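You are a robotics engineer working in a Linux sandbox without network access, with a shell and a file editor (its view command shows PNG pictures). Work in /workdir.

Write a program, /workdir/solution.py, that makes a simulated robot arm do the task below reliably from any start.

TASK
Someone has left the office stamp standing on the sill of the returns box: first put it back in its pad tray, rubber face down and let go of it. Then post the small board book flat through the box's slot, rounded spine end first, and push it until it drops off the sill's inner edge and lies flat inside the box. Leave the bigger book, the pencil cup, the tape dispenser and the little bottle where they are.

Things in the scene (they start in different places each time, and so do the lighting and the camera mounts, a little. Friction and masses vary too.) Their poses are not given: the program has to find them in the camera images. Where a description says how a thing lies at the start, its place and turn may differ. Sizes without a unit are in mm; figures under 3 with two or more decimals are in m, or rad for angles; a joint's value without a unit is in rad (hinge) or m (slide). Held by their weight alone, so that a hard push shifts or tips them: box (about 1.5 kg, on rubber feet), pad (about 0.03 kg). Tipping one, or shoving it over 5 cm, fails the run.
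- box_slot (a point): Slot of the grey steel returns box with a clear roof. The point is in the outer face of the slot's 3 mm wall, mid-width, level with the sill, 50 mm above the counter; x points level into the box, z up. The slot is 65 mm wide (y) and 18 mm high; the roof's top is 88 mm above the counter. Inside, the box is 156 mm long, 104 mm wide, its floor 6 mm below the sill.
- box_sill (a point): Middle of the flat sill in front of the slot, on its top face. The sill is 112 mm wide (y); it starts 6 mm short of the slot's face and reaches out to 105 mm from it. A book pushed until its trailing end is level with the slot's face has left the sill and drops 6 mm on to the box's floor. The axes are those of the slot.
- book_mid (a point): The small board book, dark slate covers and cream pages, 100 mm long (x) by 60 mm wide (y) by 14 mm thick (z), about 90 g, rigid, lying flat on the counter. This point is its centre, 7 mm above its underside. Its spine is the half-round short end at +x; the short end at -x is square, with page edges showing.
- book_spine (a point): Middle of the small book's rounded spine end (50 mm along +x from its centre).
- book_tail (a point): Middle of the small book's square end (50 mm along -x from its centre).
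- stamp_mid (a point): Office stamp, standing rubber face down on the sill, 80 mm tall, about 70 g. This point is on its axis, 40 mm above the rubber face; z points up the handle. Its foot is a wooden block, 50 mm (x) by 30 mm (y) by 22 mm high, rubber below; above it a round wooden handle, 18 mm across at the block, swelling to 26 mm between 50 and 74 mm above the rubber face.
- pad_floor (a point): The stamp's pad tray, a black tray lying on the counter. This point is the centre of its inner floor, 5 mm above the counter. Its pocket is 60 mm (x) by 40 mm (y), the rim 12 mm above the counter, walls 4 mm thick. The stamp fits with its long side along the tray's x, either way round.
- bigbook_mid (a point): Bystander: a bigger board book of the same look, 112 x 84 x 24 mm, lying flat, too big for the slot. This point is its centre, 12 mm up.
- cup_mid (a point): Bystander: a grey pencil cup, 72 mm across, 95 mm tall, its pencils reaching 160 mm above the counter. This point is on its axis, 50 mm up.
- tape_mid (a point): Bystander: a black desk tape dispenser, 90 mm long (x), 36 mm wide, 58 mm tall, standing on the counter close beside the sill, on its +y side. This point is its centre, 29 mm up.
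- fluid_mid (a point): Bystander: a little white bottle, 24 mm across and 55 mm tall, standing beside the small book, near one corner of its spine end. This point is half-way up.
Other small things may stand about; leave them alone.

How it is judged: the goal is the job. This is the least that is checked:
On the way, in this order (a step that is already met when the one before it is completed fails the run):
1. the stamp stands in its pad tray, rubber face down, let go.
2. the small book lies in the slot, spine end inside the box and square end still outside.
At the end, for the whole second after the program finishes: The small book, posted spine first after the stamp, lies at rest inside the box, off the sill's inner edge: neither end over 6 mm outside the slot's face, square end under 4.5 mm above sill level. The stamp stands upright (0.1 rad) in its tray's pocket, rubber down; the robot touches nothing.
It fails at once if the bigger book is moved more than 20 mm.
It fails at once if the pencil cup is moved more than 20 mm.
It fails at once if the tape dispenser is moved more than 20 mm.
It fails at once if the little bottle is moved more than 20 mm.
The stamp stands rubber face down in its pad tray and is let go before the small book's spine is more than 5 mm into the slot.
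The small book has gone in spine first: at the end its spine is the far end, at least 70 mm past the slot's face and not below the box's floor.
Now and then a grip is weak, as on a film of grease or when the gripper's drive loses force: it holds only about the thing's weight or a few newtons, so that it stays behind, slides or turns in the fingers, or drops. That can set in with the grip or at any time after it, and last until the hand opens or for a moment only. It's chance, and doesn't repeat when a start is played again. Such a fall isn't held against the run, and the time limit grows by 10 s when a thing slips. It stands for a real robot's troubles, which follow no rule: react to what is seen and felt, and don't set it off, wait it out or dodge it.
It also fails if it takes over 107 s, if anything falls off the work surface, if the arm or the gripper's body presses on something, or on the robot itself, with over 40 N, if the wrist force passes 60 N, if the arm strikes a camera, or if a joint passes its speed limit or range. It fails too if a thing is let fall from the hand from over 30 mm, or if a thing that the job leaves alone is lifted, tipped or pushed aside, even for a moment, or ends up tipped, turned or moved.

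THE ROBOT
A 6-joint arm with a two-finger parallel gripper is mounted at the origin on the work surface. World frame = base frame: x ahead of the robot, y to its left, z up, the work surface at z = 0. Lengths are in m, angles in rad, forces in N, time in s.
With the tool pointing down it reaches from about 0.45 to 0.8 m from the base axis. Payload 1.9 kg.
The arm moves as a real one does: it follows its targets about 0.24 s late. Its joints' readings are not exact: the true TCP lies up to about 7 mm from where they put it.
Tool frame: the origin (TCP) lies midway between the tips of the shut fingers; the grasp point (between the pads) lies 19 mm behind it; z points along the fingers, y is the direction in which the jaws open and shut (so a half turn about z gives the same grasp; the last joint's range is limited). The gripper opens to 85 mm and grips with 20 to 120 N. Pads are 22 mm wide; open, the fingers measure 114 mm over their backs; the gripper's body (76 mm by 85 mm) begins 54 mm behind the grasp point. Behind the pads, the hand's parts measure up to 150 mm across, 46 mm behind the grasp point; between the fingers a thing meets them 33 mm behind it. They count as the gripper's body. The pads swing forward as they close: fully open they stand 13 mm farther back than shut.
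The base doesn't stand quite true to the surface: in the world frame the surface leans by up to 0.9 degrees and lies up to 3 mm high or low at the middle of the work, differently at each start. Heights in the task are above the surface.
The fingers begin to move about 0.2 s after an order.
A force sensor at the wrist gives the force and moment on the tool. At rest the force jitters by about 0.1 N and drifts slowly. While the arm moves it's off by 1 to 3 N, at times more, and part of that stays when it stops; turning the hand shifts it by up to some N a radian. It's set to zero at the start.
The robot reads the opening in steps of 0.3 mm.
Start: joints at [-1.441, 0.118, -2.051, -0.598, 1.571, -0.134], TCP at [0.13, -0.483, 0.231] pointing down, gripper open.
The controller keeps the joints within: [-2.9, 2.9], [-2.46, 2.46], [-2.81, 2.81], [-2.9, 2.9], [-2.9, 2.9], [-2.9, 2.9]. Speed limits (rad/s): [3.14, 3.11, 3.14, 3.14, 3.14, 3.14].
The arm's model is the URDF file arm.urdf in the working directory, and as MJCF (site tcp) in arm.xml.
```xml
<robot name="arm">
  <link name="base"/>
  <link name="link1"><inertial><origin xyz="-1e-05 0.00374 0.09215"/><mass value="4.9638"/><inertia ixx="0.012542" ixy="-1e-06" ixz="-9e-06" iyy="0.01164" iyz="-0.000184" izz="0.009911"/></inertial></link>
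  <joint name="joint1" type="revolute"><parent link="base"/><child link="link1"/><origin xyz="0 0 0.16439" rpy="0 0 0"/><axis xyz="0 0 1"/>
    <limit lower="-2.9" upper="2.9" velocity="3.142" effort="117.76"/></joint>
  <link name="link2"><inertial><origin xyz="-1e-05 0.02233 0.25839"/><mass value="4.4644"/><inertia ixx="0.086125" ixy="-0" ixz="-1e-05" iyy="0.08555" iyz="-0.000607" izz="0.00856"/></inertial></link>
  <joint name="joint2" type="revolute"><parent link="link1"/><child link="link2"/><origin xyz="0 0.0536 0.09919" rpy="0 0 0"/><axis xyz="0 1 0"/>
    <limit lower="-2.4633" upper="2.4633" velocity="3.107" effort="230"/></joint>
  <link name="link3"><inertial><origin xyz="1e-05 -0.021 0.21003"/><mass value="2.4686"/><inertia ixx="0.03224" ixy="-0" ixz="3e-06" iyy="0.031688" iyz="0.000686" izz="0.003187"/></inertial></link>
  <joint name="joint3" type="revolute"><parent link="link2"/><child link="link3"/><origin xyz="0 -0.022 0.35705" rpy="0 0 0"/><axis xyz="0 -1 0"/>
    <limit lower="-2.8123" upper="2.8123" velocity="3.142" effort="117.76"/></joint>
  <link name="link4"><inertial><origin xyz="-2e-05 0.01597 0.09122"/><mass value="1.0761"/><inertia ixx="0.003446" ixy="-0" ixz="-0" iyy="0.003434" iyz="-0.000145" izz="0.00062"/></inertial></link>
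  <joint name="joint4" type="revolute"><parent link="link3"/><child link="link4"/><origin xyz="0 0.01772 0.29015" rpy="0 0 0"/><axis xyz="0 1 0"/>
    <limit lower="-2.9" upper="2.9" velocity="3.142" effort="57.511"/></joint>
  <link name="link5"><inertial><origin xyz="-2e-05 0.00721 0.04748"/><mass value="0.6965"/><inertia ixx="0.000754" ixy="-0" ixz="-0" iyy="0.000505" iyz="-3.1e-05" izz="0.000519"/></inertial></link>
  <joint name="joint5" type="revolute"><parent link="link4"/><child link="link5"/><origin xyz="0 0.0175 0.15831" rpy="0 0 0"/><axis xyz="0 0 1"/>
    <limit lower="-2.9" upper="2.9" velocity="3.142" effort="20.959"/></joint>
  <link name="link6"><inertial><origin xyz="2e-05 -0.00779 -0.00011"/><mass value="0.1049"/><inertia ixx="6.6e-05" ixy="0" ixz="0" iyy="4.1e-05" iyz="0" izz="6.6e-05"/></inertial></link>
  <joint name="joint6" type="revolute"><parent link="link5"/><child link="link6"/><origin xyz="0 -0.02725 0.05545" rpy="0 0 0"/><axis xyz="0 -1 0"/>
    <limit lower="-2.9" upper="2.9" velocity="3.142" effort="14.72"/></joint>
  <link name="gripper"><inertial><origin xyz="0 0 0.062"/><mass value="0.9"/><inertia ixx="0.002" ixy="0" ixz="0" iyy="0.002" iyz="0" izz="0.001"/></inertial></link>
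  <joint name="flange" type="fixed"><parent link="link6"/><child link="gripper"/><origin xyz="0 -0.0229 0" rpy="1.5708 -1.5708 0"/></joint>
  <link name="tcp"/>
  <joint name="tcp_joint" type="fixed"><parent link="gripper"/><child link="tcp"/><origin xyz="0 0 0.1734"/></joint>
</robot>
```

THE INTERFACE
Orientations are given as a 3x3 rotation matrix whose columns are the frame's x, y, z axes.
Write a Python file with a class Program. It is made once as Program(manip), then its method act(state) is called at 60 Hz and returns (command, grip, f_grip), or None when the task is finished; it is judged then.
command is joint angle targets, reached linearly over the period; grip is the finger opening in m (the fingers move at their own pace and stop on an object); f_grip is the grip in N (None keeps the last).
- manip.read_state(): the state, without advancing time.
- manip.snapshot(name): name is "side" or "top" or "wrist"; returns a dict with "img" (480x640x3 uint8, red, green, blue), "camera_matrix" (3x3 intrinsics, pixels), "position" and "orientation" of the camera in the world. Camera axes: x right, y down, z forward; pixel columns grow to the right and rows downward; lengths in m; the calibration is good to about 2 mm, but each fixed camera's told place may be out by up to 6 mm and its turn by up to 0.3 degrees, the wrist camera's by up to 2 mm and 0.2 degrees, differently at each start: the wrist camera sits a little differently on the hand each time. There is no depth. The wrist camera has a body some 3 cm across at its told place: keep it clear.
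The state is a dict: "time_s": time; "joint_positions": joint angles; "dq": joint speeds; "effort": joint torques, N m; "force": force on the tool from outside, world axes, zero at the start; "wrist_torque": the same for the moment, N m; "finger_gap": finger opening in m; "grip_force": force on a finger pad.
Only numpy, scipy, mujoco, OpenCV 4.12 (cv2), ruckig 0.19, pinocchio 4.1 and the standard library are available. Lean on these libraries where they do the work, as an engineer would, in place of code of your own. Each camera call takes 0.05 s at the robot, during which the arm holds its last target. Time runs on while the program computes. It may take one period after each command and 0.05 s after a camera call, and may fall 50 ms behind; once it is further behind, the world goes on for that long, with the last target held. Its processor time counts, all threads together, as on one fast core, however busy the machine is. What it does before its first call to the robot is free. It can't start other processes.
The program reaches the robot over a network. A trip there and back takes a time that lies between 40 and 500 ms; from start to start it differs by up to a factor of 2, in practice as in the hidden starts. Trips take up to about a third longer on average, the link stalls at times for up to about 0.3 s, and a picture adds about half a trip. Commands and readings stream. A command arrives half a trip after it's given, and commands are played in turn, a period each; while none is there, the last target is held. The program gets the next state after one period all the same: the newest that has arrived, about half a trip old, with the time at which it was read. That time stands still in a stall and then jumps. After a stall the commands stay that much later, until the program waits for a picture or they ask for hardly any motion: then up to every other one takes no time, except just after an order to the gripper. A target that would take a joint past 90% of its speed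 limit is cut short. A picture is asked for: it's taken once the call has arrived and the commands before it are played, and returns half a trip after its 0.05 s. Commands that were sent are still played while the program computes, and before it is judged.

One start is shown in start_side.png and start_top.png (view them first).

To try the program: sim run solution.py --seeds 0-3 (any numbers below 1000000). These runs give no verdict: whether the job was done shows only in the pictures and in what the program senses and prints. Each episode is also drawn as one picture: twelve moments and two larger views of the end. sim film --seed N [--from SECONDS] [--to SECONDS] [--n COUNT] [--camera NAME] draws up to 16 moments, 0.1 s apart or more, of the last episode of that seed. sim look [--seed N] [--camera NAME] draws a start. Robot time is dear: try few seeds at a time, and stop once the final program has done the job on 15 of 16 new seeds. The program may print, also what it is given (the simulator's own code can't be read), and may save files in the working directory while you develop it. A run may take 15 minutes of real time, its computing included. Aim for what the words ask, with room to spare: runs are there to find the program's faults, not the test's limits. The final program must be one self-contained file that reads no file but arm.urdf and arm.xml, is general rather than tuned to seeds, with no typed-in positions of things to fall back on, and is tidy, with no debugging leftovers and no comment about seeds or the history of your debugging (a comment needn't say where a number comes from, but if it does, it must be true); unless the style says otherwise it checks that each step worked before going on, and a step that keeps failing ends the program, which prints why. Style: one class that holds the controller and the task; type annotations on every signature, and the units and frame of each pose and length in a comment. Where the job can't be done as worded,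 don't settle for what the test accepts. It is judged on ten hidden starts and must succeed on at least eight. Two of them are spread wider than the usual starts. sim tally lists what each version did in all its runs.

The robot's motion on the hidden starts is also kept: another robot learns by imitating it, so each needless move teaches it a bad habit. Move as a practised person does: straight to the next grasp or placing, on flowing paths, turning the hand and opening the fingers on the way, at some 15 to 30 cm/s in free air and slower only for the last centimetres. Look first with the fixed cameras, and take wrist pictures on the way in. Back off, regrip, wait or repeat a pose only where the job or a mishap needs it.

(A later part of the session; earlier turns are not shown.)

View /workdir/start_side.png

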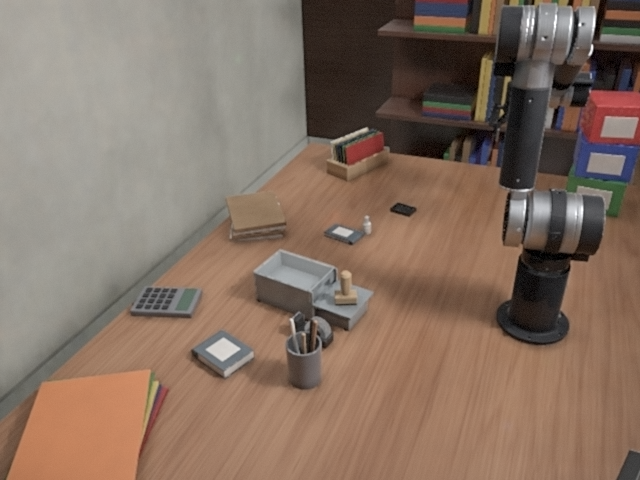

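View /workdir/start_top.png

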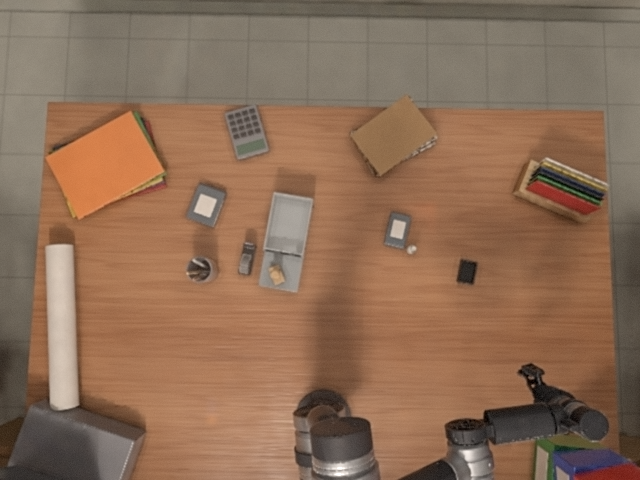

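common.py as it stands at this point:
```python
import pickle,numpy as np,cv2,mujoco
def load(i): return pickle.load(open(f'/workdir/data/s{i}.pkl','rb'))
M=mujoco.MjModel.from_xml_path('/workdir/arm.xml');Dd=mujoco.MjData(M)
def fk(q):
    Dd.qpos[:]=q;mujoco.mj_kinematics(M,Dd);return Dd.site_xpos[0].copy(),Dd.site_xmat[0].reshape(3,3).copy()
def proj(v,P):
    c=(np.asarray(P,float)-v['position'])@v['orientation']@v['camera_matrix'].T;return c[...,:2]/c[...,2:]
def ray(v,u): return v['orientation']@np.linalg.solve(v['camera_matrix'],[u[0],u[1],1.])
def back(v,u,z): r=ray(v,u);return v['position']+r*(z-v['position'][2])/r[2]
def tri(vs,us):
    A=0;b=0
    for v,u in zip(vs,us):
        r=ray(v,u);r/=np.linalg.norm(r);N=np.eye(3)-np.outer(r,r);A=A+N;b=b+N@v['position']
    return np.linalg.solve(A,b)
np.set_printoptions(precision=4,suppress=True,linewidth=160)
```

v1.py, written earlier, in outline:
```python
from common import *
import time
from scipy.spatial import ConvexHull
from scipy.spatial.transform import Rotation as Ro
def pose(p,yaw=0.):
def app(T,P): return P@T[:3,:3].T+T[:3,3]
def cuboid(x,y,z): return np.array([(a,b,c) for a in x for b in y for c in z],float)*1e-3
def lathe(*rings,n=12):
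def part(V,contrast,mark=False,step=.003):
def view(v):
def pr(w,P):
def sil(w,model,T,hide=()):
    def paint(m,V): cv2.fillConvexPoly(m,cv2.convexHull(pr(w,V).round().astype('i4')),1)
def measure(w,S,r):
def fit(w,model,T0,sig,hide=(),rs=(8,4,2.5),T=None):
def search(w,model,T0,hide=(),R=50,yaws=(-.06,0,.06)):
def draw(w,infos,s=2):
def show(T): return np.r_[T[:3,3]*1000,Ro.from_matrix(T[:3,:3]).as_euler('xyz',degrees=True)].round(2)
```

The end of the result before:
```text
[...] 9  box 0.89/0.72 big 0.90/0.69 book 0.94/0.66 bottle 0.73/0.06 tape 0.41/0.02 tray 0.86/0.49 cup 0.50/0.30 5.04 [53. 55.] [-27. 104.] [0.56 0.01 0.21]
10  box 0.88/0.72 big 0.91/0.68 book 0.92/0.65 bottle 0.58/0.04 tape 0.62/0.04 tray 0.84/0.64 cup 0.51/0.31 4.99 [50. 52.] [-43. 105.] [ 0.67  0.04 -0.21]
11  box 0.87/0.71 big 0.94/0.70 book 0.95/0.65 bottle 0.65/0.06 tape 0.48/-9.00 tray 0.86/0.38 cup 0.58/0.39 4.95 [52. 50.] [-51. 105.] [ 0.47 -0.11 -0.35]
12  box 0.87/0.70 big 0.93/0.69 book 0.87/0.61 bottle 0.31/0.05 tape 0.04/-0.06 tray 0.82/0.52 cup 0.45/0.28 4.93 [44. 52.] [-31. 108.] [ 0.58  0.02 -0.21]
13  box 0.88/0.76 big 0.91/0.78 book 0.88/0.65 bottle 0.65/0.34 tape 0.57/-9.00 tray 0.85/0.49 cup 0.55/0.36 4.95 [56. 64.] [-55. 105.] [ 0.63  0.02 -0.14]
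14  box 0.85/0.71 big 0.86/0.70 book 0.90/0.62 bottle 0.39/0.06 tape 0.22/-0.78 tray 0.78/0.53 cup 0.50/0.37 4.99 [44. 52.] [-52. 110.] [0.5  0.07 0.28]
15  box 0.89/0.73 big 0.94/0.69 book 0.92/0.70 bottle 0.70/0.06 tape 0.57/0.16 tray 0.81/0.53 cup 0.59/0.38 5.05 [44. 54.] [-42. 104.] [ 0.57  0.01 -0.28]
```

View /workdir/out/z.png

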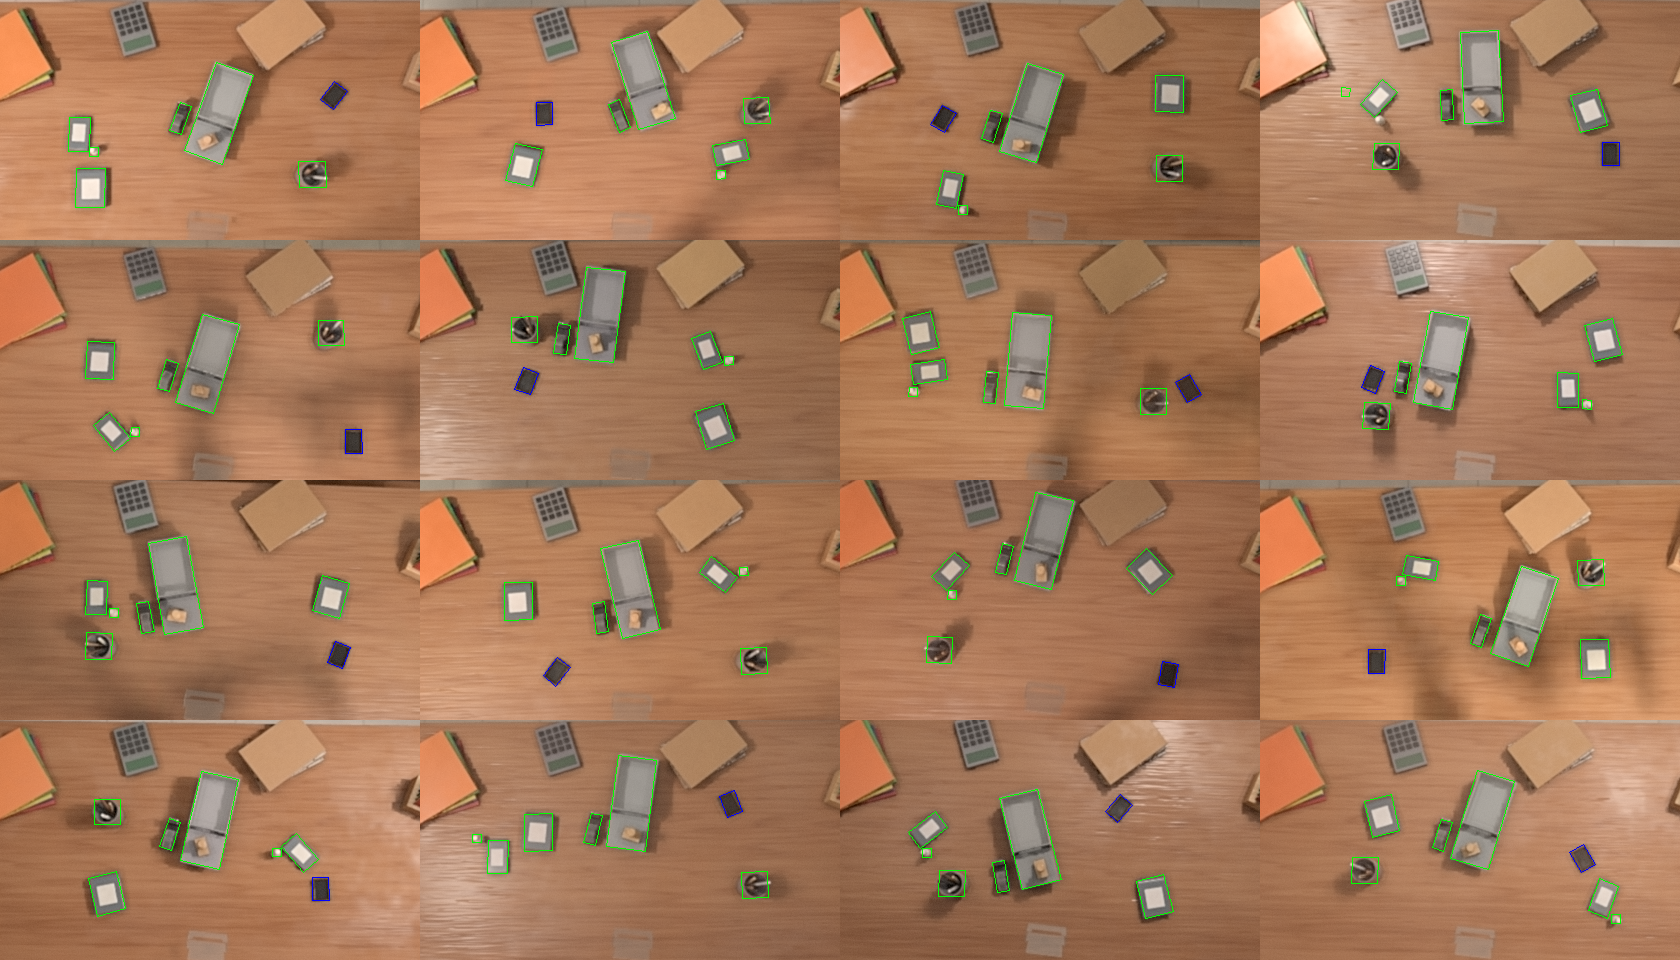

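```bash
cd /workdir; cat > solution.py <<'E'
"""Put the stamp back in its tray, then post the small book through the box's slot."""
from __future__ import annotations

from collections.abc import Generator, Sequence
from typing import Any

import cv2
import mujoco
import numpy as np
import ruckig
from scipy import fft
from scipy.interpolate import BPoly, make_interp_spline
from scipy.spatial import ConvexHull
from scipy.spatial.transform import Rotation

Array = np.ndarray
Record = dict[str, Any]
Steps = Generator[None, None, bool]

MM = 1e-3
PERIOD = 1 / 60
DOWN = np.diag([1.0, -1.0, -1.0])
SPEED, CREEP, ACCELERATION, JERK = 0.28, 0.03, 0.7, 5.0
TURN_RADIUS = 0.17
ROLL_LIMIT = 2.87
GRIP_FORCE = 35.0
BUMP_FORCE = 14.0
MARGIN = 0.025
TRIES = 4
LEAN = np.radians(10)
STAMP_GAP, BOOK_GAP, PUSH_GAP = 0.054, 0.078, 0.036
STAMP_GRIP_HEIGHT = 0.038
TIP_HEIGHT = 0.0025
CELL = 0.004

LOOKS = {
    "box": [((-105, 163, 56, 0), (1.0, 0.0))],
    "bigbook": [((-56, 56, 42, 0), (1.0, -0.2)), ((-28, 28, 25, 0), (1.0, 0.45))],
    "book": [((-50, 50, 30, 0), (1.0, -0.2)), ((-29, 21, 18, 0), (1.0, 0.45))],
    "bottle": [((0, 0, 0, 13), (0.8, 0.3))],
    "tape": [((-45, 45, 18, 0), (0.6, -0.6))],
    "tray": [((-34, 34, 24, 0), (0.5, -0.9))],
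    "cup": [((0, 0, 0, 39), (0.8, -0.2)), ((0, 0, 0, 28), (0.6, -0.7))],
    "stamp": [((-25, 25, 15, 0), (-0.8, 0.2))],
}
COLUMNS = {
    "box": [((-105, -6, 56, 0), 0), ((-6, 163, 56, 0), 38)],
    "bigbook": [((-56, 56, 42, 0), 24)],
    "book": [((-50, 50, 30, 0), 7)],
    "bottle": [((0, 0, 0, 12), 55)],
    "tape": [((-45, 45, 18, 0), 58)],
    "tray": [((-34, 34, 24, 0), 7)],
    "cup": [((0, 0, 0, 42), 160)],
    "stamp": [((-25, 25, 15, 0), 22), ((0, 0, 0, 13), 80)],
}


class Program:
    def __init__(self, manip: Any) -> None:
        self.arm = mujoco.MjModel.from_xml_path("arm.xml")
        self.arm_data = mujoco.MjData(self.arm)
        self.shapes = self._build_shapes()
        self.manip = manip
        self.state = manip.read_state()
        self.joints = self.state["joint_positions"].copy()
        self.target = self._coordinates(self._forward(self.joints))
        self.opening = 0.085
        self.poses: dict[str, Array] = {}
        self.held: str | None = None
        self.in_hand = np.eye(4)
        self.held_gap = 0.0
        self.told_mount = self.mount = np.eye(4)
        self.steps = self._task()

    def act(self, state: Record) -> tuple[Array, float, float] | None:
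        self.state = state
        try:
            next(self.steps)
        except StopIteration:
            return None
        except RuntimeError as reason:
            print(f"Stopped: {reason}")
            return None
        return self.joints, self.opening, GRIP_FORCE

    # ---- The task ----

    def _task(self) -> Steps:
        self._survey()
        self._calibrate_mount()
        for _ in range(TRIES):
            if (yield from self._pick_stamp()) and (yield from self._place_stamp()):
                break
        else:
            raise RuntimeError("stamp")
        for _ in range(TRIES):
            if (yield from self._pick_book()) and (yield from self._insert_book()) and (yield from self._push_book()):
                break
        else:
            raise RuntimeError("book")
        print("Done")
        return True

    def _pick_stamp(self) -> Steps:
        grip = self._choose_stamp_grip()
        hover = self._shifted(self.poses["stamp"] @ grip, 0.072)
        yield from self._travel(hover, opening=STAMP_GAP)
        view = self._picture("wrist")
        rough = self.poses["box"]
        stamp = self._search(view, "stamp", self.poses["stamp"], np.radians([-20, -13, -6, 0, 6, 13, 20]))
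        self.poses["box"] = self._moved(rough, stamp[:3, 3] - self.poses["stamp"][:3, 3])
        self.poses["stamp"] = stamp
        self._locate(view, "box", behind="stamp")
        shift = self.poses["box"][:3, 3] - rough[:3, 3]
        for name in self.poses.keys() - {"box", "stamp"}:
            self.poses[name] = self._moved(self.poses[name], shift)
        on_sill = np.linalg.inv(self.poses["box"]) @ stamp
        guess = self.poses["box"] @ self._pose([*on_sill[:2, 3], 0], self._yaw(on_sill))
        self.poses["stamp"], _ = self._fit(view, "stamp", guess, (0.01, 0.0005, 0.002, 0.2))
        yield from self._glide([self.poses["stamp"] @ grip], 0.15, 0.008)
        return (yield from self._grasp("stamp", 0.026))

    def _choose_stamp_grip(self) -> Array:
        book_yaw = self._coordinates(self.poses["book"] @ self._choose_book_grip())[3]
        options = []
        for turn in np.radians(np.arange(15, 360, 30)):
            grip = self._pose([0, 0, STAMP_GRIP_HEIGHT], turn) @ self._hand(0)
            pick = self._coordinates(self.poses["stamp"] @ grip)
            for flip in (0, np.pi):
                place = self._coordinates(self.poses["tray"] @ self._pose([0, 0, 0], flip) @ grip)
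                both = np.array([pick, place])
                room = self._clearance(both, STAMP_GAP, ("stamp", "tray", "box")).min()
                cost = (np.abs(np.diff([self.target[3], pick[3], place[3], book_yaw])).sum()
                        + 0.3 * abs(place[3] - pick[3]) + 1.5 * (pick[3] - self._yaw(self.poses["box"])) ** 2
                        + 300 * max(0, MARGIN - room) + 20 * max(0, np.abs(self._roll(both)).max() - 2.6))
                options.append((cost, grip, flip))
        _, grip, flip = min(options, key=lambda option: option[0])
        self.poses["tray"] = self.poses["tray"] @ self._pose([0, 0, 0], flip)
        return grip

    def _place_stamp(self) -> Steps:
        hover = self._shifted(self.poses["tray"] @ np.linalg.inv(self.in_hand), 0.045, -0.012)
        if not (yield from self._travel(hover, rise=0.015)):
            return False
        view = self._picture("wrist")
        self._locate_held(view)
        self._locate(view, "tray", behind="stamp")
        seat = self._shifted(self.poses["tray"] @ np.linalg.inv(self.in_hand), 0.0007)
        yield from self._glide([self._shifted(seat, 0.03), self._shifted(seat, 0.02), seat], 0.1, 0.008)
        yield from self._release(STAMP_GAP)
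        view = self._picture("wrist")
        self.poses["stamp"], _ = self._fit(view, "stamp", self.poses["stamp"], (0.003, 0.003, 0.03, 0.05))
        return True

    def _choose_book_grip(self) -> Array:
        options = []
        for turn, lean, cost in ((0, LEAN, 0), (0, 0, 1), (np.pi, 0, 10)):
            grip = self._pose([0, 0, -0.007], turn) @ self._tips(lean, 0.06)
            pick = self._coordinates(self.poses["book"] @ grip)[None]
            room = self._clearance(pick, BOOK_GAP, ("book", "box", "bottle")).min()
            options.append((cost + 300 * max(0, 0.015 - room) + 100 * (abs(self._roll(pick)[0]) > ROLL_LIMIT), grip))
        return min(options, key=lambda option: option[0])[1]

    def _pick_book(self) -> Steps:
        grip = self._choose_book_grip()
        yield from self._travel(self._shifted(self.poses["book"] @ grip, 0.075), rise=0.035, opening=BOOK_GAP)
        view = self._picture("wrist")
        self._locate(view, "book")
        grip = self._choose_book_grip()
        grasp = self.poses["book"] @ grip
        yield from self._glide([self._shifted(grasp, 0.05), self._shifted(grasp, 0.03), grasp], 0.15, 0.008)
        return (yield from self._grasp("book", 0.06))

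    def _hand_for_book(self, x: float, lift: float, turn: float = 0.0) -> Array:
        return self.poses["box"] @ self._pose([x - 0.05, 0, 0.007 + lift], turn) @ np.linalg.inv(self.in_hand)

    def _insert_book(self) -> Steps:
        if not (yield from self._travel(self._hand_for_book(-0.02, 0.025), rise=0.04)):
            return False
        view = self._picture("wrist")
        self._locate_held(view)
        self.poses["box"], _ = self._fit(view, "box", self.poses["box"], (0.002, 0.002, 0.005, 0.01), "book")
        way = [self._hand_for_book(x, 0.0015) for x in (-0.02, -0.015, -0.01, 0.022)]
        yield from self._glide(way, 0.06, 0.003)
        yield from self._release(0.072)
        return True

    def _push_book(self) -> Steps:
        def pusher(x: float, lift: float = 0.0) -> Array:
            return self.poses["box"] @ self._pose([x - 0.011 * np.cos(LEAN), 0, lift]) @ self._tips(LEAN, PUSH_GAP)
        tail = (np.linalg.inv(self.poses["box"]) @ self.poses["book"])[0, 3] - 0.05
        yield from self._glide([pusher(tail - 0.008)], 0.15)
        self.opening = PUSH_GAP
        yield from self._wait(0.25)
        view = self._picture("wrist")
        self.poses["book"], _ = self._fit(view, "book", self.poses["book"], (0.003, 0.003, 0.01, 0.03))
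        yield from self._glide([pusher(-0.0005)], 0.08, 0.008)
        yield from self._wait(0.1)
        yield from self._glide([pusher(-0.015), pusher(-0.015, 0.04)], 0.15)
        view = self._picture("wrist")
        self.poses["book"], _ = self._fit(view, "book", self.poses["box"] @ self._pose([0.05, 0, 0.001]), (0.003, 0.003, 0.01, 0.03))
        return True

    def _grasp(self, name: str, width: float) -> Steps:
        self.opening = 0.0
        for _ in range(round(2.5 / PERIOD)):
            yield
            if self.state["grip_force"] > 0.5 * GRIP_FORCE or self.state["finger_gap"] < width - 0.005:
                break
        self.held_gap = self.state["finger_gap"]
        if abs(self.held_gap - width) > 0.004:
            return False
        self.held = name
        self.in_hand = np.linalg.inv(self._tool(self.target)) @ self.poses[name]
        return True

    def _release(self, opening: float) -> Steps:
        yield from self._wait(0.1)
        self.poses[self.held] = self._tool(self.target) @ self.in_hand
        self.held, self.opening = None, opening
        yield from self._wait(0.3)
        return True

    # ---- Motion ----

    def _wait(self, seconds: float) -> Steps:
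        for _ in range(round(seconds / PERIOD)):
            yield
        return True

    def _travel(self, goal: Array, rise: float = 0.0, opening: float | None = None) -> Steps:
        start, end = self.target, self._coordinates(goal)
        gap = self.held_gap if self.held else opening or self.opening
        allowed = np.minimum(MARGIN, self._clearance(np.array([start, end]), gap).min(axis=0) - 0.002)
        up = np.eye(6)[2]
        reach = np.linalg.norm((end - start)[:2])
        lowest = max(start[2] + rise, end[2]) + 0.08 * reach
        u = np.linspace(0, 1, 50)[:, None]
        options = []
        for height in lowest + np.arange(0, 0.26, 0.02):
            controls = [start + rise * up, start + (height - start[2]) * up, end + (height - end[2]) * up, end]
            arc = BPoly(np.array(controls)[:, None], [0, 1])(u[:, 0])
            radius = np.linalg.norm(arc[:, :2], axis=1, keepdims=True)
            bulge = max(0, min(0.45, radius[0, 0], radius[-1, 0]) - radius.min())
            arc[:, :2] *= 1 + bulge * np.sin(np.pi * u * u * (3 - 2 * u)) / radius
            shortfall = (allowed - self._clearance(arc, gap)).max()
            options.append((shortfall, arc))
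            if shortfall <= 0:
                break
        arc = min(options, key=lambda option: option[0])[1]
        return (yield from self._follow(np.vstack([start, arc]), SPEED, opening=opening))

    def _glide(self, controls: Sequence[Array], speed: float, creep: float = 0.0) -> Steps:
        points = np.array([self.target] + [self._coordinates(pose) for pose in controls])
        return (yield from self._follow(BPoly(points[:, None], [0, 1])(np.linspace(0, 1, 40)), speed, creep))

    def _follow(self, path: Array, speed: float, creep: float = 0.0, opening: float | None = None) -> Steps:
        strides = np.linalg.norm(np.diff(path, axis=0) * np.repeat([1, TURN_RADIUS], 3), axis=1)
        along = np.r_[0, np.cumsum(np.maximum(strides, 1e-9))]
        curve, length = make_interp_spline(along, path, k=1), along[-1]
        planner, now, out = ruckig.Ruckig(1, PERIOD), ruckig.InputParameter(1), ruckig.OutputParameter(1)
        now.max_acceleration, now.max_jerk = [ACCELERATION], [JERK]
        legs = [(length, 0.0, speed)]
        if creep:
            legs = [(length - creep, CREEP, speed)] * int(length > creep + 0.005) + [(length, 0.0, CREEP)]
        force = self.state["force"]
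        for stop, final_speed, top_speed in legs:
            now.target_position, now.target_velocity, now.max_velocity = [stop], [final_speed], [top_speed]
            while True:
                result = planner.update(now, out)
                out.pass_to_input(now)
                self._command(curve(min(out.new_position[0], length)))
                if opening is not None and out.new_position[0] > 0.4 * length:
                    self.opening = opening
                yield
                if self.held and self.state["finger_gap"] < self.held_gap - 0.004:
                    raise RuntimeError("lost")
                if np.linalg.norm(self.state["force"] - force) > BUMP_FORCE:
                    raise RuntimeError("bump")
                if result != ruckig.Result.Working:
                    break
        return True

    def _command(self, target: Array) -> None:
        goal, joints, jacobian = self._tool(target), self.joints.copy(), np.zeros((6, 6))
        for _ in range(2):
            tool = self._forward(joints)
            mujoco.mj_comPos(self.arm, self.arm_data)
            mujoco.mj_jacSite(self.arm, self.arm_data, jacobian[:3], jacobian[3:], 0)
            joints += np.linalg.solve(jacobian, self._difference(goal, tool))
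        self.joints, self.target = joints, target

    def _forward(self, joints: Array) -> Array:
        self.arm_data.qpos[:] = joints
        mujoco.mj_kinematics(self.arm, self.arm_data)
        return self._frame(self.arm_data.site_xmat[0].reshape(3, 3), self.arm_data.site_xpos[0])

    def _clearance(self, path: Array, gap: float, ignore: Sequence[str] = ()) -> Array:
        half, back = gap / 2 / MM, self._setback(gap) / MM
        balls = [(x, side * (half + out), -back - z, r) for side in (-1, 1)
                 for x, out, z, r in ((-6, 3, 5, 5), (6, 3, 5, 5), (0, 5, 26, 12), (0, 10, 56, 20))]
        balls += [(0, -50, -78, 25), (0, 50, -78, 25), (0, 0, -98, 45), (0, 0, -135, 45),
                  (*self.mount[:3, 3] / MM, 20)]
        balls = np.array(balls) * MM
        if self.held:
            corners = self._apply(self.in_hand, self.shapes[self.held][0]["corners"])
            balls = np.vstack([balls, np.c_[np.vstack([corners, corners.mean(axis=0)]), np.zeros(len(corners) + 1)]])
        turns = Rotation.from_euler("ZYX", path[:, 3:]).as_matrix() @ DOWN
        centres = path[:, None, :3] + balls[:, :3] @ turns.transpose(0, 2, 1)
        bearing = self._bearing(path)
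        across = np.c_[-np.sin(bearing), np.cos(bearing), np.zeros(len(path))]
        link = np.cross(turns[:, :, 2], across)
        link /= np.linalg.norm(link, axis=1, keepdims=True)
        wrist = path[:, :3] - 0.2236 * turns[:, :, 2]
        housing = [wrist - a * link - b * across for a, b in ((0.1, 0), (0.214, 0), (0.214, 0.045), (0.214, 0.09))]
        centres = np.concatenate([centres, np.stack(housing, axis=1)], axis=1)
        radii = np.r_[balls[:, 3], np.full(len(housing), 0.043)]
        gaps = []
        for name in self.poses.keys() - {self.held, *ignore}:
            local = self._apply(np.linalg.inv(self.poses[name]), centres) / MM
            for outline, top in COLUMNS[name]:
                aside, above = self._outside(outline, local[..., 0], local[..., 1]), local[..., 2] - top
                distance = np.hypot(np.maximum(aside, 0), np.maximum(above, 0)) + np.minimum(np.maximum(aside, above), 0)
                gaps.append((distance * MM - radii).min(axis=1))
        return np.stack(gaps, axis=1)

    # ---- Finding things in a plan view ----

    def _picture(self, camera: str) -> Record:
        shot = self.manip.snapshot(camera)
        self.state = self.manip.read_state()
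        pose = self._frame(shot["orientation"], shot["position"])
        colour = cv2.transform(shot["img"].astype(np.float32), np.float32([[0.299, 0.587, 0.114], [1, 0, -1]]))
        view = {"colour": colour, "matrix": shot["camera_matrix"], "pose": pose, "hand": []}
        if camera == "wrist":
            view["tool"] = pose @ np.linalg.inv(self.told_mount)
            view["pose"] = view["tool"] @ self.mount
            view["hand"] = [self._apply(view["tool"], block) for block in self._finger_blocks(self.state["finger_gap"])]
        return view

    def _survey(self) -> None:
        view = self._picture("top")
        corner, size = np.array([0.2, -0.64]), (176, 320)
        low, high = (self._plan(view, height, corner, size) for height in (0.014, 0.065))
        free = np.ones(size[::-1], bool)
        cells = np.dstack([*np.meshgrid(*(c + CELL * np.arange(n) for c, n in zip(corner, size))), np.zeros(free.shape)])

        def near(name: str, spots: Sequence[tuple[float, float]], radius: float) -> Array:
            local = self._apply(np.linalg.inv(self.poses[name]), cells)
            return np.any([np.hypot(local[..., 0] - x, local[..., 1] - y) < radius for x, y in spots], axis=0)

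        def find(name: str, plan: Array, height: float, degrees: Array, allowed: Array, least: float) -> None:
            cell, yaw, score = self._match(plan, name, np.radians(degrees), allowed)
            if score < least:
                raise RuntimeError(f"the top camera does not show the {name}")
            self.poses[name] = self._pose([*cells[cell][:2], height], yaw)
            local = self._apply(np.linalg.inv(self.poses[name]), cells) / MM
            outside = self._outside(LOOKS[name][0][0], local[..., 0], local[..., 1])
            free[outside < 15] = False
            if name in ("book", "box"):
                low[outside < 3] = 0

        find("box", high, 0.05, np.arange(-60, 61, 5), free, 0.5)
        heading = np.degrees(self._yaw(self.poses["box"]))
        sill = self._plan(view, 0.075, corner, size) - np.float32([1, 0])
        find("stamp", sill, 0.05, np.arange(0, 180, 15), near("box", [(-0.055, 0)], 0.04), 0.1)
        find("tape", low, 0.0, heading + np.array([-6, 0, 6]), near("box", [(-0.045, 0.1)], 0.03), -np.inf)
        find("bigbook", low, 0.0, np.arange(0, 180, 15), free, 0.5)
        find("book", low, 0.007, np.arange(0, 360, 10), free, 0.5)
        ends = [(x, y) for x in (-0.048, 0.048) for y in (-0.053, 0.053)]
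        find("bottle", low, 0.0, np.zeros(1), near("book", ends, 0.018), -np.inf)
        if self._within("book", "bottle")[0, 3] < 0:
            self.poses["book"] = self.poses["book"] @ self._pose([0, 0, 0], np.pi)
        find("tray", low, 0.005, np.arange(0, 180, 12), free, 0.4)
        find("cup", high, 0.0, np.zeros(1), free, 0.2)

    def _plan(self, view: Record, height: float, corner: Array, size: tuple[int, int]) -> Array:
        grid = np.array([[CELL, 0, corner[0]], [0, CELL, corner[1]], [0, 0, height], [0, 0, 1]])
        homography = view["matrix"] @ np.linalg.inv(view["pose"])[:3] @ grid
        blur = 0.4 * CELL * view["matrix"][0, 0] / (view["pose"][2, 3] - height)
        plan = cv2.warpPerspective(cv2.GaussianBlur(view["colour"], (0, 0), blur), homography, size,
                                   flags=cv2.INTER_LINEAR | cv2.WARP_INVERSE_MAP, borderMode=cv2.BORDER_REPLICATE)
        luma, warmth = plan[..., 0], plan[..., 1] / (plan[..., 0] + 10)
        around = cv2.resize(cv2.medianBlur(np.clip(luma[::3, ::3], 1, 255).astype(np.uint8), 21), size)
        grey = np.clip((0.8 - warmth / np.median(warmth)) / 0.6, 0, 1)
        return np.dstack([grey, np.clip(np.log((luma + 1) / around), -1, 0.5)])

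    def _match(self, plan: Array, name: str, yaws: Array, allowed: Array) -> tuple[tuple[int, int], float, float]:
        layers = LOOKS[name]
        x0, x1, half, radius = layers[0][0]
        n = int((np.hypot(max(-x0, x1), half) + radius + 16) * MM / CELL) + 1
        left, top, width, height = cv2.boundingRect(allowed.astype(np.uint8))
        layered = np.pad(np.dstack([plan, (plan ** 2).sum(axis=2)]), ((n, n), (n, n), (0, 0)))
        window = layered[top:top + height + 2 * n, left:left + width + 2 * n].transpose(2, 0, 1)
        shape = [fft.next_fast_len(side, real=True) for side in window.shape[1:]]
        spectrum = fft.rfft2(window.astype(np.float32), shape)
        v, u = np.mgrid[n:-n - 1:-1, n:-n - 1:-1] * CELL / MM
        scores = []
        for yaw in yaws:
            x, y = u * np.cos(yaw) + v * np.sin(yaw), v * np.cos(yaw) - u * np.sin(yaw)
            look = np.zeros((2, *x.shape))
            for outline, colour in layers:
                look += np.clip(0.5 - self._outside(outline, x, y) / 6, 0, 1) * (np.reshape(colour, (2, 1, 1)) - look)
            kernel = np.float32([*2 * look, -1.0 * (self._outside(layers[0][0], x, y) < 14)]) / np.float32((look ** 2).sum())
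            score = fft.irfft2((fft.rfft2(kernel, shape) * spectrum).sum(axis=0), shape)
            scores.append(score[2 * n:2 * n + height, 2 * n:2 * n + width])
        scores = np.where(allowed[top:top + height, left:left + width], scores, -1e3)
        k, row, column = np.unravel_index(scores.argmax(), scores.shape)
        return (top + row, left + column), yaws[k], scores[k, row, column]

    # ---- Measuring poses from edges in a wrist picture ----

    def _calibrate_mount(self) -> None:
        view = self._picture("wrist")
        tool = self._forward(self.state["joint_positions"])
        self.told_mount = self.mount = np.linalg.inv(tool) @ view["pose"]
        view["hand"] = []
        seen, support = self._fit(view, "pads", tool, (0.002, 0.002, 1e-5, 1e-5))
        offset = (np.linalg.inv(tool) @ seen)[:3, 3]
        if support > 0.7 and np.linalg.norm(offset) < 0.003:
            self.mount = self._moved(self.told_mount, -offset)

    def _locate(self, view: Record, name: str, behind: str | None = None) -> float:
        guess = self._search(view, name, self.poses[name], np.radians([-8, -4, 0, 4, 8]), behind)
        self.poses[name], support = self._fit(view, name, guess, (0.02, 0.01, 0.01, 0.1), behind)
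        return support

    def _locate_held(self, view: Record) -> float:
        self.poses[self.held], support = self._fit(view, self.held, view["tool"] @ self.in_hand, (0.002, 0.002, 0.01, 0.03))
        self.in_hand = np.linalg.inv(view["tool"]) @ self.poses[self.held]
        return support

    def _search(self, view: Record, name: str, guess: Array, turns: Array, behind: str | None = None,
                reach: int = 28) -> Array:
        small = cv2.pyrDown(view["colour"])
        slopes = np.dstack([cv2.Sobel(small, -1, 1, 0, scale=0.25), cv2.Sobel(small, -1, 0, 1, scale=0.25)])
        slopes = cv2.copyMakeBorder(slopes, reach, reach, reach, reach, cv2.BORDER_CONSTANT)
        options = []
        for turn in turns:
            pose = self._frame(Rotation.from_rotvec([0, 0, turn]).as_matrix() @ guess[:3, :3], guess[:3, 3])
            points, pixels, normals, contrasts = (a[::2] for a in self._outline(view, name, pose, behind))
            votes = np.zeros((2 * reach + 1,) * 2, np.float32)
            for (u, v), normal, contrast in zip(np.rint(pixels / 2).astype(int), normals, contrasts):
                patch = slopes[v:v + 2 * reach + 1, u:u + 2 * reach + 1]
                votes += np.clip(cv2.transform(patch, np.outer(normal, contrast).reshape(1, 4)), -12, 12)
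            _, best, _, spot = cv2.minMaxLoc(votes)
            if len(points):
                options.append((best / len(points), pose, 2 * (np.array(spot) - reach), points.mean(axis=0)))
        if not options:
            return guess
        _, pose, shift, middle = max(options, key=lambda option: option[0])
        middle, eye = self._apply(pose, middle), view["pose"][:3, 3]
        ray = view["pose"][:3, :3] @ np.linalg.solve(view["matrix"], [*self._project(view, middle) + shift, 1])
        return self._moved(pose, eye + ray * (middle[2] - eye[2]) / ray[2] - middle)

    def _fit(self, view: Record, name: str, guess: Array, spread: tuple[float, float, float, float],
             behind: str | None = None) -> tuple[Array, float]:
        prior = np.diag(np.repeat(spread, [2, 1, 2, 1]) ** -2.0)
        pose = guess
        for reach in (9.0, 5.0, 2.5):
            points, pixels, normals, contrasts = self._outline(view, name, pose, behind)
            if len(points) < 10:
                return guess, 0.0
            offsets, found = self._edge_offsets(view, pixels, normals, contrasts, reach)
            wanted = (normals * pixels).sum(axis=1) + offsets
            for scale in reach / np.arange(2, 6):
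                world = self._apply(pose, points)
                nudged = (self._project(view, world + 1e-5 * np.eye(4, 3)[:, None]) * normals).sum(axis=2)
                error, slope = wanted - nudged[3], (nudged[:3] - nudged[3]).T / 1e-5
                jacobian = np.c_[slope, np.cross(world - pose[:3, 3], slope)]
                weighted = jacobian.T * found / (1 + (error / scale) ** 2) ** 2
                step = np.linalg.solve(weighted @ jacobian + prior,
                                       weighted @ error + prior @ self._difference(guess, pose))
                pose = self._frame(Rotation.from_rotvec(step[3:]).as_matrix() @ pose[:3, :3], pose[:3, 3] + step[:3])
        return pose, float(np.mean(found & (np.abs(error) < 1)))

    def _outline(self, view: Record, name: str, pose: Array, behind: str | None) -> tuple[Array, ...]:
        def cover(mask: Array, corners: Array) -> None:
            hull = cv2.convexHull(np.rint(self._project(view, corners)).astype(np.int32))
            cv2.fillConvexPoly(mask, hull, 1)
            cv2.polylines(mask, [hull], True, 1, 6)

        hidden = np.pad(np.zeros(np.subtract(view["colour"].shape[:2], 12), np.uint8), 6, constant_values=1)
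        for corners in view["hand"]:
            cover(hidden, corners)
        for part in self.shapes.get(behind, ()):
            if "corners" in part:
                cover(hidden, self._apply(self.poses[behind], part["corners"]))
        eye, rows = self._apply(np.linalg.inv(pose), view["pose"][:3, 3]), []
        for part in self.shapes[name]:
            if part["contrast"] is None:
                continue
            points, tangents, inward, first, second = part["edges"]
            mask = hidden.copy()
            for other in self.shapes[name]:
                if other is not part and "corners" in other and not part["on_top"]:
                    cover(mask, self._apply(pose, other["corners"]))
            pixels, ahead, inside = self._project(view, self._apply(pose, points + MM * np.array([0 * points, tangents, inward])))
            normals = (ahead - pixels)[:, ::-1] * [1, -1]
            normals *= (np.sign((normals * (inside - pixels)).sum(axis=1)) / (np.linalg.norm(normals, axis=1) + 1e-9))[:, None]
            u, v = np.clip(np.rint(pixels).astype(int), 0, np.array(mask.shape[::-1]) - 1).T
            keep = ((((points - eye) * first).sum(axis=1) * ((points - eye) * second).sum(axis=1) < 0) & (mask[v, u] == 0)
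                    & (np.linalg.norm(ahead - pixels, axis=1) > 0.5))
            rows.append(np.c_[points, pixels, normals, np.tile(part["contrast"], (len(points), 1))][keep])
        return tuple(np.split(np.vstack(rows), [3, 5, 7], axis=1))

    @staticmethod
    def _edge_offsets(view: Record, pixels: Array, normals: Array, contrasts: Array, reach: float) -> tuple[Array, Array]:
        across = np.arange(-reach - 1, reach + 1.25, 0.5)
        line = pixels[:, None] + across[:, None] * normals[:, None]
        along = normals[:, None, ::-1] * [1, -1]
        profile = np.mean([cv2.remap(view["colour"], np.float32(line + k * along), None, cv2.INTER_CUBIC)
                           for k in range(-2, 3)], axis=0)
        slope = profile[:, 2:] - profile[:, :-2]
        strength = np.hypot(slope[..., 0], slope[..., 1] * (contrasts[:, 1:] != 0))
        before, middle, after = strength[:, :-2], strength[:, 1:-1], strength[:, 2:]
        agreement = np.maximum((slope * contrasts[:, None]).sum(axis=2), 0)[:, 1:-1]
        score = middle * agreement * ((middle > before) & (middle >= after)) * np.exp(-(across[2:-2] / reach) ** 2)
        peak = np.arange(len(pixels)), score.argmax(axis=1)
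        bend = np.minimum(before[peak] - 2 * middle[peak] + after[peak], -1e-6)
        found = score[peak] > 6
        return found * (across[2:-2][peak[1]] + 0.25 * (before[peak] - after[peak]) / bend), found

    # ---- Shapes ----

    def _build_shapes(self) -> dict[str, list[Record]]:
        block, solid, line = self._block, self._solid, self._line
        arc = np.linspace(0, np.pi, 9)
        book = [(43 + 7 * np.sin(a), y, 7 * np.cos(a)) for a in arc for y in (-30, 30)]
        handle = [(r * np.cos(a), r * np.sin(a), z) for r, z in ((9, 22), (13, 50), (13, 74), (10, 80))
                  for a in np.radians(np.arange(0, 360, 30))]
        pad = [(side * (6.2 + 4.6 * np.sin(a)), -17.7 + 4.6 * np.cos(a)) for side in (-1, 1) for a in arc[:5]]
        pad += [(-10.8, -50), (10.8, -50)]
        pads = []
        for side in (-1, 1):
            pads += [solid(np.array([(x, side * y, z) for x, z in pad for y in (42.6, 49)]), (-1, 0), 1.2),
                     solid(block((-8, 8), (side * 50.6, side * 58), (-21, -50))),
                     solid(block((-20, 20), (side * 40, side * 78), (-52, -70)))]
        return {
            "pads": pads,
            "box": [solid(block((-105, -6), (-56, 56), (-4, 0)), (0, -1)),
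                    solid(block((0, 163), (-56, 56), (-47, 38))),
                    solid(block((-6, 0), (52, 56), (-47, 35))), solid(block((-6, 0), (-56, -52), (-47, 35))),
                    line([(-6, 50), (-6, -50)], 0, (-1, 0), False),
                    line([(0, 50), (0, -50)], 35, (1, 0)),
                    line([(3, -52), (159, -52), (159, 52), (3, 52), (3, -52)], 35, (-1, 0))],
            "stamp": [solid(block((-25, 25), (-15, 15), (0, 22)), (0, 1)), solid(np.array(handle), (0, 1))],
            "tray": [solid(block((-34, 34), (-24, 24), (-5, 7)), (-0.5, -1)),
                     line([(-30, -20), (30, -20), (30, 20), (-30, 20), (-30, -20)], 7, (-1, 0))],
            "book": [solid(np.vstack([book, block((-50,), (-30, 30), (-7, 7))]), (-0.4, -1)),
                     line([(-29, -18), (21, -18), (21, 18), (-29, 18), (-29, -18)], 7, (1, 0))],
        }

    def _finger_blocks(self, gap: float) -> list[Array]:
        half, tip = gap / 2 / MM, -self._setback(gap) / MM
        return [MM * block for side in (-1, 1) for block in (
            self._block((-11, 11), (side * half, side * (half + 7)), (tip, tip - 40)),
            self._block((-8, 8), (side * (half + 6), side * (half + 15)), (tip - 8, tip - 40)),
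            self._block((-20, 20), (side * (half - 3), side * (half + 36)), (tip - 38, tip - 60)))]

    @staticmethod
    def _block(xs: Sequence[float], ys: Sequence[float], zs: Sequence[float]) -> Array:
        return np.array([(x, y, z) for x in xs for y in ys for z in zs], float)

    def _solid(self, corners: Array, contrast: tuple[float, float] | None = None, spacing: float = 3.0) -> Record:
        hull, edges = ConvexHull(corners), []
        for face, neighbours in enumerate(hull.neighbors):
            for other in neighbours[neighbours > face]:
                first, second = hull.equations[[face, other], :3]
                start, end = corners[np.intersect1d(hull.simplices[face], hull.simplices[other])]
                if first @ second < 0.9999:
                    edges += self._edge(start, end, spacing, -first - second, first, second)
        return {"corners": corners * MM, "edges": np.stack(edges, axis=1), "contrast": contrast, "on_top": False}

    def _line(self, corners: Sequence[tuple[float, float]], height: float, contrast: tuple[float, float],
              on_top: bool = True) -> Record:
        points, up, edges = np.c_[corners, np.full(len(corners), height)], np.eye(3)[2], []
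        for start, end in zip(points, points[1:]):
            edges += self._edge(start, end, 3.0, np.cross(up, end - start), up, -up)
        return {"edges": np.stack(edges, axis=1), "contrast": contrast, "on_top": on_top}

    @staticmethod
    def _edge(start: Array, end: Array, spacing: float, inward: Array, first: Array, second: Array) -> list[Array]:
        length = np.linalg.norm(end - start)
        count = round(length / spacing) if length > 2 else 0
        return [np.array([(start + (end - start) * (k + 0.5) / count) * MM, (end - start) / length,
                          inward / np.linalg.norm(inward), first, second])
                for k in (range(1, count - 1) if count > 3 else range(count))]

    # ---- Geometry ----

    @staticmethod
    def _frame(rotation: Array, position: Sequence[float]) -> Array:
        pose = np.eye(4)
        pose[:3, :3], pose[:3, 3] = rotation, position
        return pose

    def _pose(self, position: Sequence[float], yaw: float = 0.0) -> Array:
        return self._frame(Rotation.from_rotvec([0, 0, yaw]).as_matrix(), position)

    def _moved(self, pose: Array, shift: Array) -> Array:
        return self._frame(pose[:3, :3], pose[:3, 3] + shift)

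    def _shifted(self, tool: Array, up: float, ahead: float = 0.0) -> Array:
        yaw = self._yaw(tool)
        return self._moved(tool, np.array([ahead * np.cos(yaw), ahead * np.sin(yaw), up]))

    def _within(self, frame: str, name: str) -> Array:
        return np.linalg.inv(self.poses[frame]) @ self.poses[name]

    def _hand(self, lean: float) -> Array:
        return self._tool(np.array([0, 0, 0, 0, -lean, 0]))

    def _tips(self, lean: float, gap: float) -> Array:
        return (self._pose([0, 0, TIP_HEIGHT + 0.011 * np.sin(abs(lean))]) @ self._hand(lean)
                @ self._pose([0, 0, self._setback(gap)]))

    def _tool(self, coordinates: Array) -> Array:
        return self._frame(Rotation.from_euler("ZYX", coordinates[3:]).as_matrix() @ DOWN, coordinates[:3])

    def _coordinates(self, tool: Array) -> Array:
        coordinates = np.r_[tool[:3, 3], Rotation.from_matrix(tool[:3, :3] @ DOWN).as_euler("ZYX")]
        coordinates[3] += 2 * np.pi * np.round(self._roll(coordinates[None])[0] / (2 * np.pi))
        return coordinates

    @staticmethod
    def _bearing(path: Array) -> Array:
        wrist = path[:, :3] + 0.2236 * Rotation.from_euler("ZYX", path[:, 3:]).as_matrix()[:, :, 2]
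        return np.arctan2(wrist[:, 1], wrist[:, 0]) - np.arcsin(0.0668 / np.hypot(wrist[:, 0], wrist[:, 1]))

    def _roll(self, path: Array) -> Array:
        return self._bearing(path) - path[:, 3]

    @staticmethod
    def _setback(gap: float) -> float:
        return 0.0572 - np.sqrt(0.0575 ** 2 - (gap / 2 - 0.0057) ** 2)

    @staticmethod
    def _yaw(pose: Array) -> float:
        return np.arctan2(pose[1, 0], pose[0, 0])

    @staticmethod
    def _apply(pose: Array, points: Array) -> Array:
        return points @ pose[:3, :3].T + pose[:3, 3]

    @staticmethod
    def _difference(goal: Array, pose: Array) -> Array:
        return np.r_[goal[:3, 3] - pose[:3, 3], Rotation.from_matrix(goal[:3, :3] @ pose[:3, :3].T).as_rotvec()]

    @staticmethod
    def _project(view: Record, points: Array) -> Array:
        rays = (points - view["pose"][:3, 3]) @ view["pose"][:3, :3] @ view["matrix"].T
        return rays[..., :2] / np.maximum(rays[..., 2:], MM)

    @staticmethod
    def _outside(outline: tuple[float, float, float, float], x: Array, y: Array) -> Array:
        x0, x1, half, radius = outline
        dx, dy = np.maximum(x0 - x, x - x1), np.abs(y) - half
        return np.hypot(np.maximum(dx, 0), np.maximum(dy, 0)) + np.minimum(np.maximum(dx, dy), 0) - radius
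E
cat > t4.py <<'E'
from common import *
import time,solution as S,glob,sys
from v1 import show
class Fake:
    def __init__(s,d): s.d=d
    def read_state(s): return s.d['st']
    def snapshot(s,n): return s.d[n]
class P(S.Program):
    def _match(s,plan,name,yaws,allowed):
        r=super()._match(plan,name,yaws,allowed);t=time.process_time()
        a=allowed.astype('u1');cv2.circle(a,(int(r[0][1]),int(r[0][0])),12,0,-1)
        s.txt+=f' {name} {r[2]:.2f}'+(f'/{super()._match(plan,name,yaws,a>0)[2]:.2f}' if name in('cup','bottle','tray') and a.any() else '');s.t+=time.process_time()-t
        return r
if __name__=='__main__':
  for i in range(16):
    p=P(Fake(load(i)));p.txt='';p.t=time.process_time();p._survey();p._calibrate_mount()
    g=p._choose_book_grip()
    print(i,p.txt,round(time.process_time()-p.t,2),show(p._within('book','bottle'))[:2].round(),show(p._within('box','stamp'))[[0,1,5]].round(),p._roll(p._coordinates(p.poses['book']@g)[None]).round(2),g[0,[0,2]].round(2))
E
python t4.py
```

```text
0  box 0.89 stamp 0.82 tape 0.45 bigbook 0.89 book 0.89 bottle 0.61/0.04 tray 0.84/0.47 cup 0.71/0.37 0.72 [52. 44.] [-61.   3. 140.] [-2.62] [0.98 0.17]
1  box 0.88 stamp 0.58 tape 0.54 bigbook 0.93 book 0.91 bottle 0.80/0.04 tray 0.86/0.43 cup 0.71/0.43 0.51 [38. 54.] [-71. -18. 105.] [-2.45] [0.98 0.17]
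2  box 0.86 stamp 0.74 tape 0.24 bigbook 0.93 book 0.87 bottle 0.20/0.04 tray 0.81/0.50 cup 0.61/0.40 0.33 [52. 50.] [-75.   1. 105.] [-2.45] [0.98 0.17]
3  box 0.84 stamp 0.58 tape 0.44 bigbook 0.90 book 0.88 bottle 0.55/0.28 tray 0.85/0.51 cup 0.64/0.30 0.5 [46. 44.] [-60.   5.  40.] [-2.1] [0.98 0.17]
4  box 0.90 stamp 0.79 tape 0.60 bigbook 0.94 book 0.93 bottle 0.68/0.03 tray 0.85/0.47 cup 0.71/0.49 0.48 [41. 49.] [-57.  -3.  90.] [-0.09] [-1.  0.]
5  box 0.84 stamp 0.68 tape 0.21 bigbook 0.89 book 0.92 bottle 0.68/0.05 tray 0.81/0.53 cup 0.66/0.37 0.47 [52. 49.] [-57.  -2.  25.] [2.37] [0.98 0.17]
6  box 0.92 stamp 0.71 tape 0.71 bigbook 0.93 book 0.91 bottle 0.67/0.04 tray 0.81/0.58 cup 0.74/0.40 0.5 [53. 48.] [-58. -21.  95.] [-1.29] [0.98 0.17]
7  box 0.84 stamp 0.58 tape 0.44 bigbook 0.93 book 0.94 bottle 0.69/0.05 tray 0.82/0.51 cup 0.71/0.32 0.53 [40. 56.] [-57.   2.  70.] [2.57] [0.98 0.17]
8  box 0.87 stamp 0.68 tape 0.43 bigbook 0.91 book 0.93 bottle 0.71/0.04 tray 0.86/0.48 cup 0.68/0.36 0.59 [44. 52.] [-59.  10.  80.] [-2.72] [0.98 0.17]
9  box 0.89 stamp 0.65 tape 0.41 bigbook 0.91 book 0.93 bottle 0.73/0.04 tray 0.87/0.48 cup 0.64/0.36 0.71 [50. 52.] [-60.   6. -10.] [1.85] [0.98 0.17]
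10  box 0.88 stamp 0.64 tape 0.61 bigbook 0.92 book 0.92 bottle 0.69/0.03 tray 0.84/0.63 cup 0.66/0.41 0.58 [47. 50.] [-65. -21.  15.] [-2.12] [0.98 0.17]
11  box 0.87 stamp 0.75 tape 0.48 bigbook 0.94 book 0.94 bottle 0.87/0.04 tray 0.86/0.43 cup 0.65/0.35 0.34 [48. 49.] [-60.  -9.  65.] [-1.27] [0.98 0.17]
12  box 0.85 stamp 0.80 tape 0.01 bigbook 0.92 book 0.87 bottle 0.38/0.09 tray 0.81/0.51 cup 0.57/0.29 0.33 [44. 52.] [-50.   7.  25.] [-1.32] [0.98 0.17]
13  box 0.88 stamp 0.66 tape 0.57 bigbook 0.92 book 0.88 bottle 0.65/0.28 tray 0.85/0.48 cup 0.65/0.40 0.34 [56. 64.] [-66. -16.  85.] [0.62] [0.98 0.17]
14  box 0.85 stamp 0.68 tape 0.22 bigbook 0.86 book 0.89 bottle 0.67/0.03 tray 0.78/0.50 cup 0.63/0.32 0.36 [44. 46.] [-60.  -9.   0.] [-1.83] [0.98 0.17]
15  box 0.89 stamp 0.70 tape 0.58 bigbook 0.93 book 0.92 bottle 0.72/0.04 tray 0.81/0.54 cup 0.67/0.31 0.45 [48. 56.] [-68.   1. 125.] [2.65] [0.98 0.17]
```

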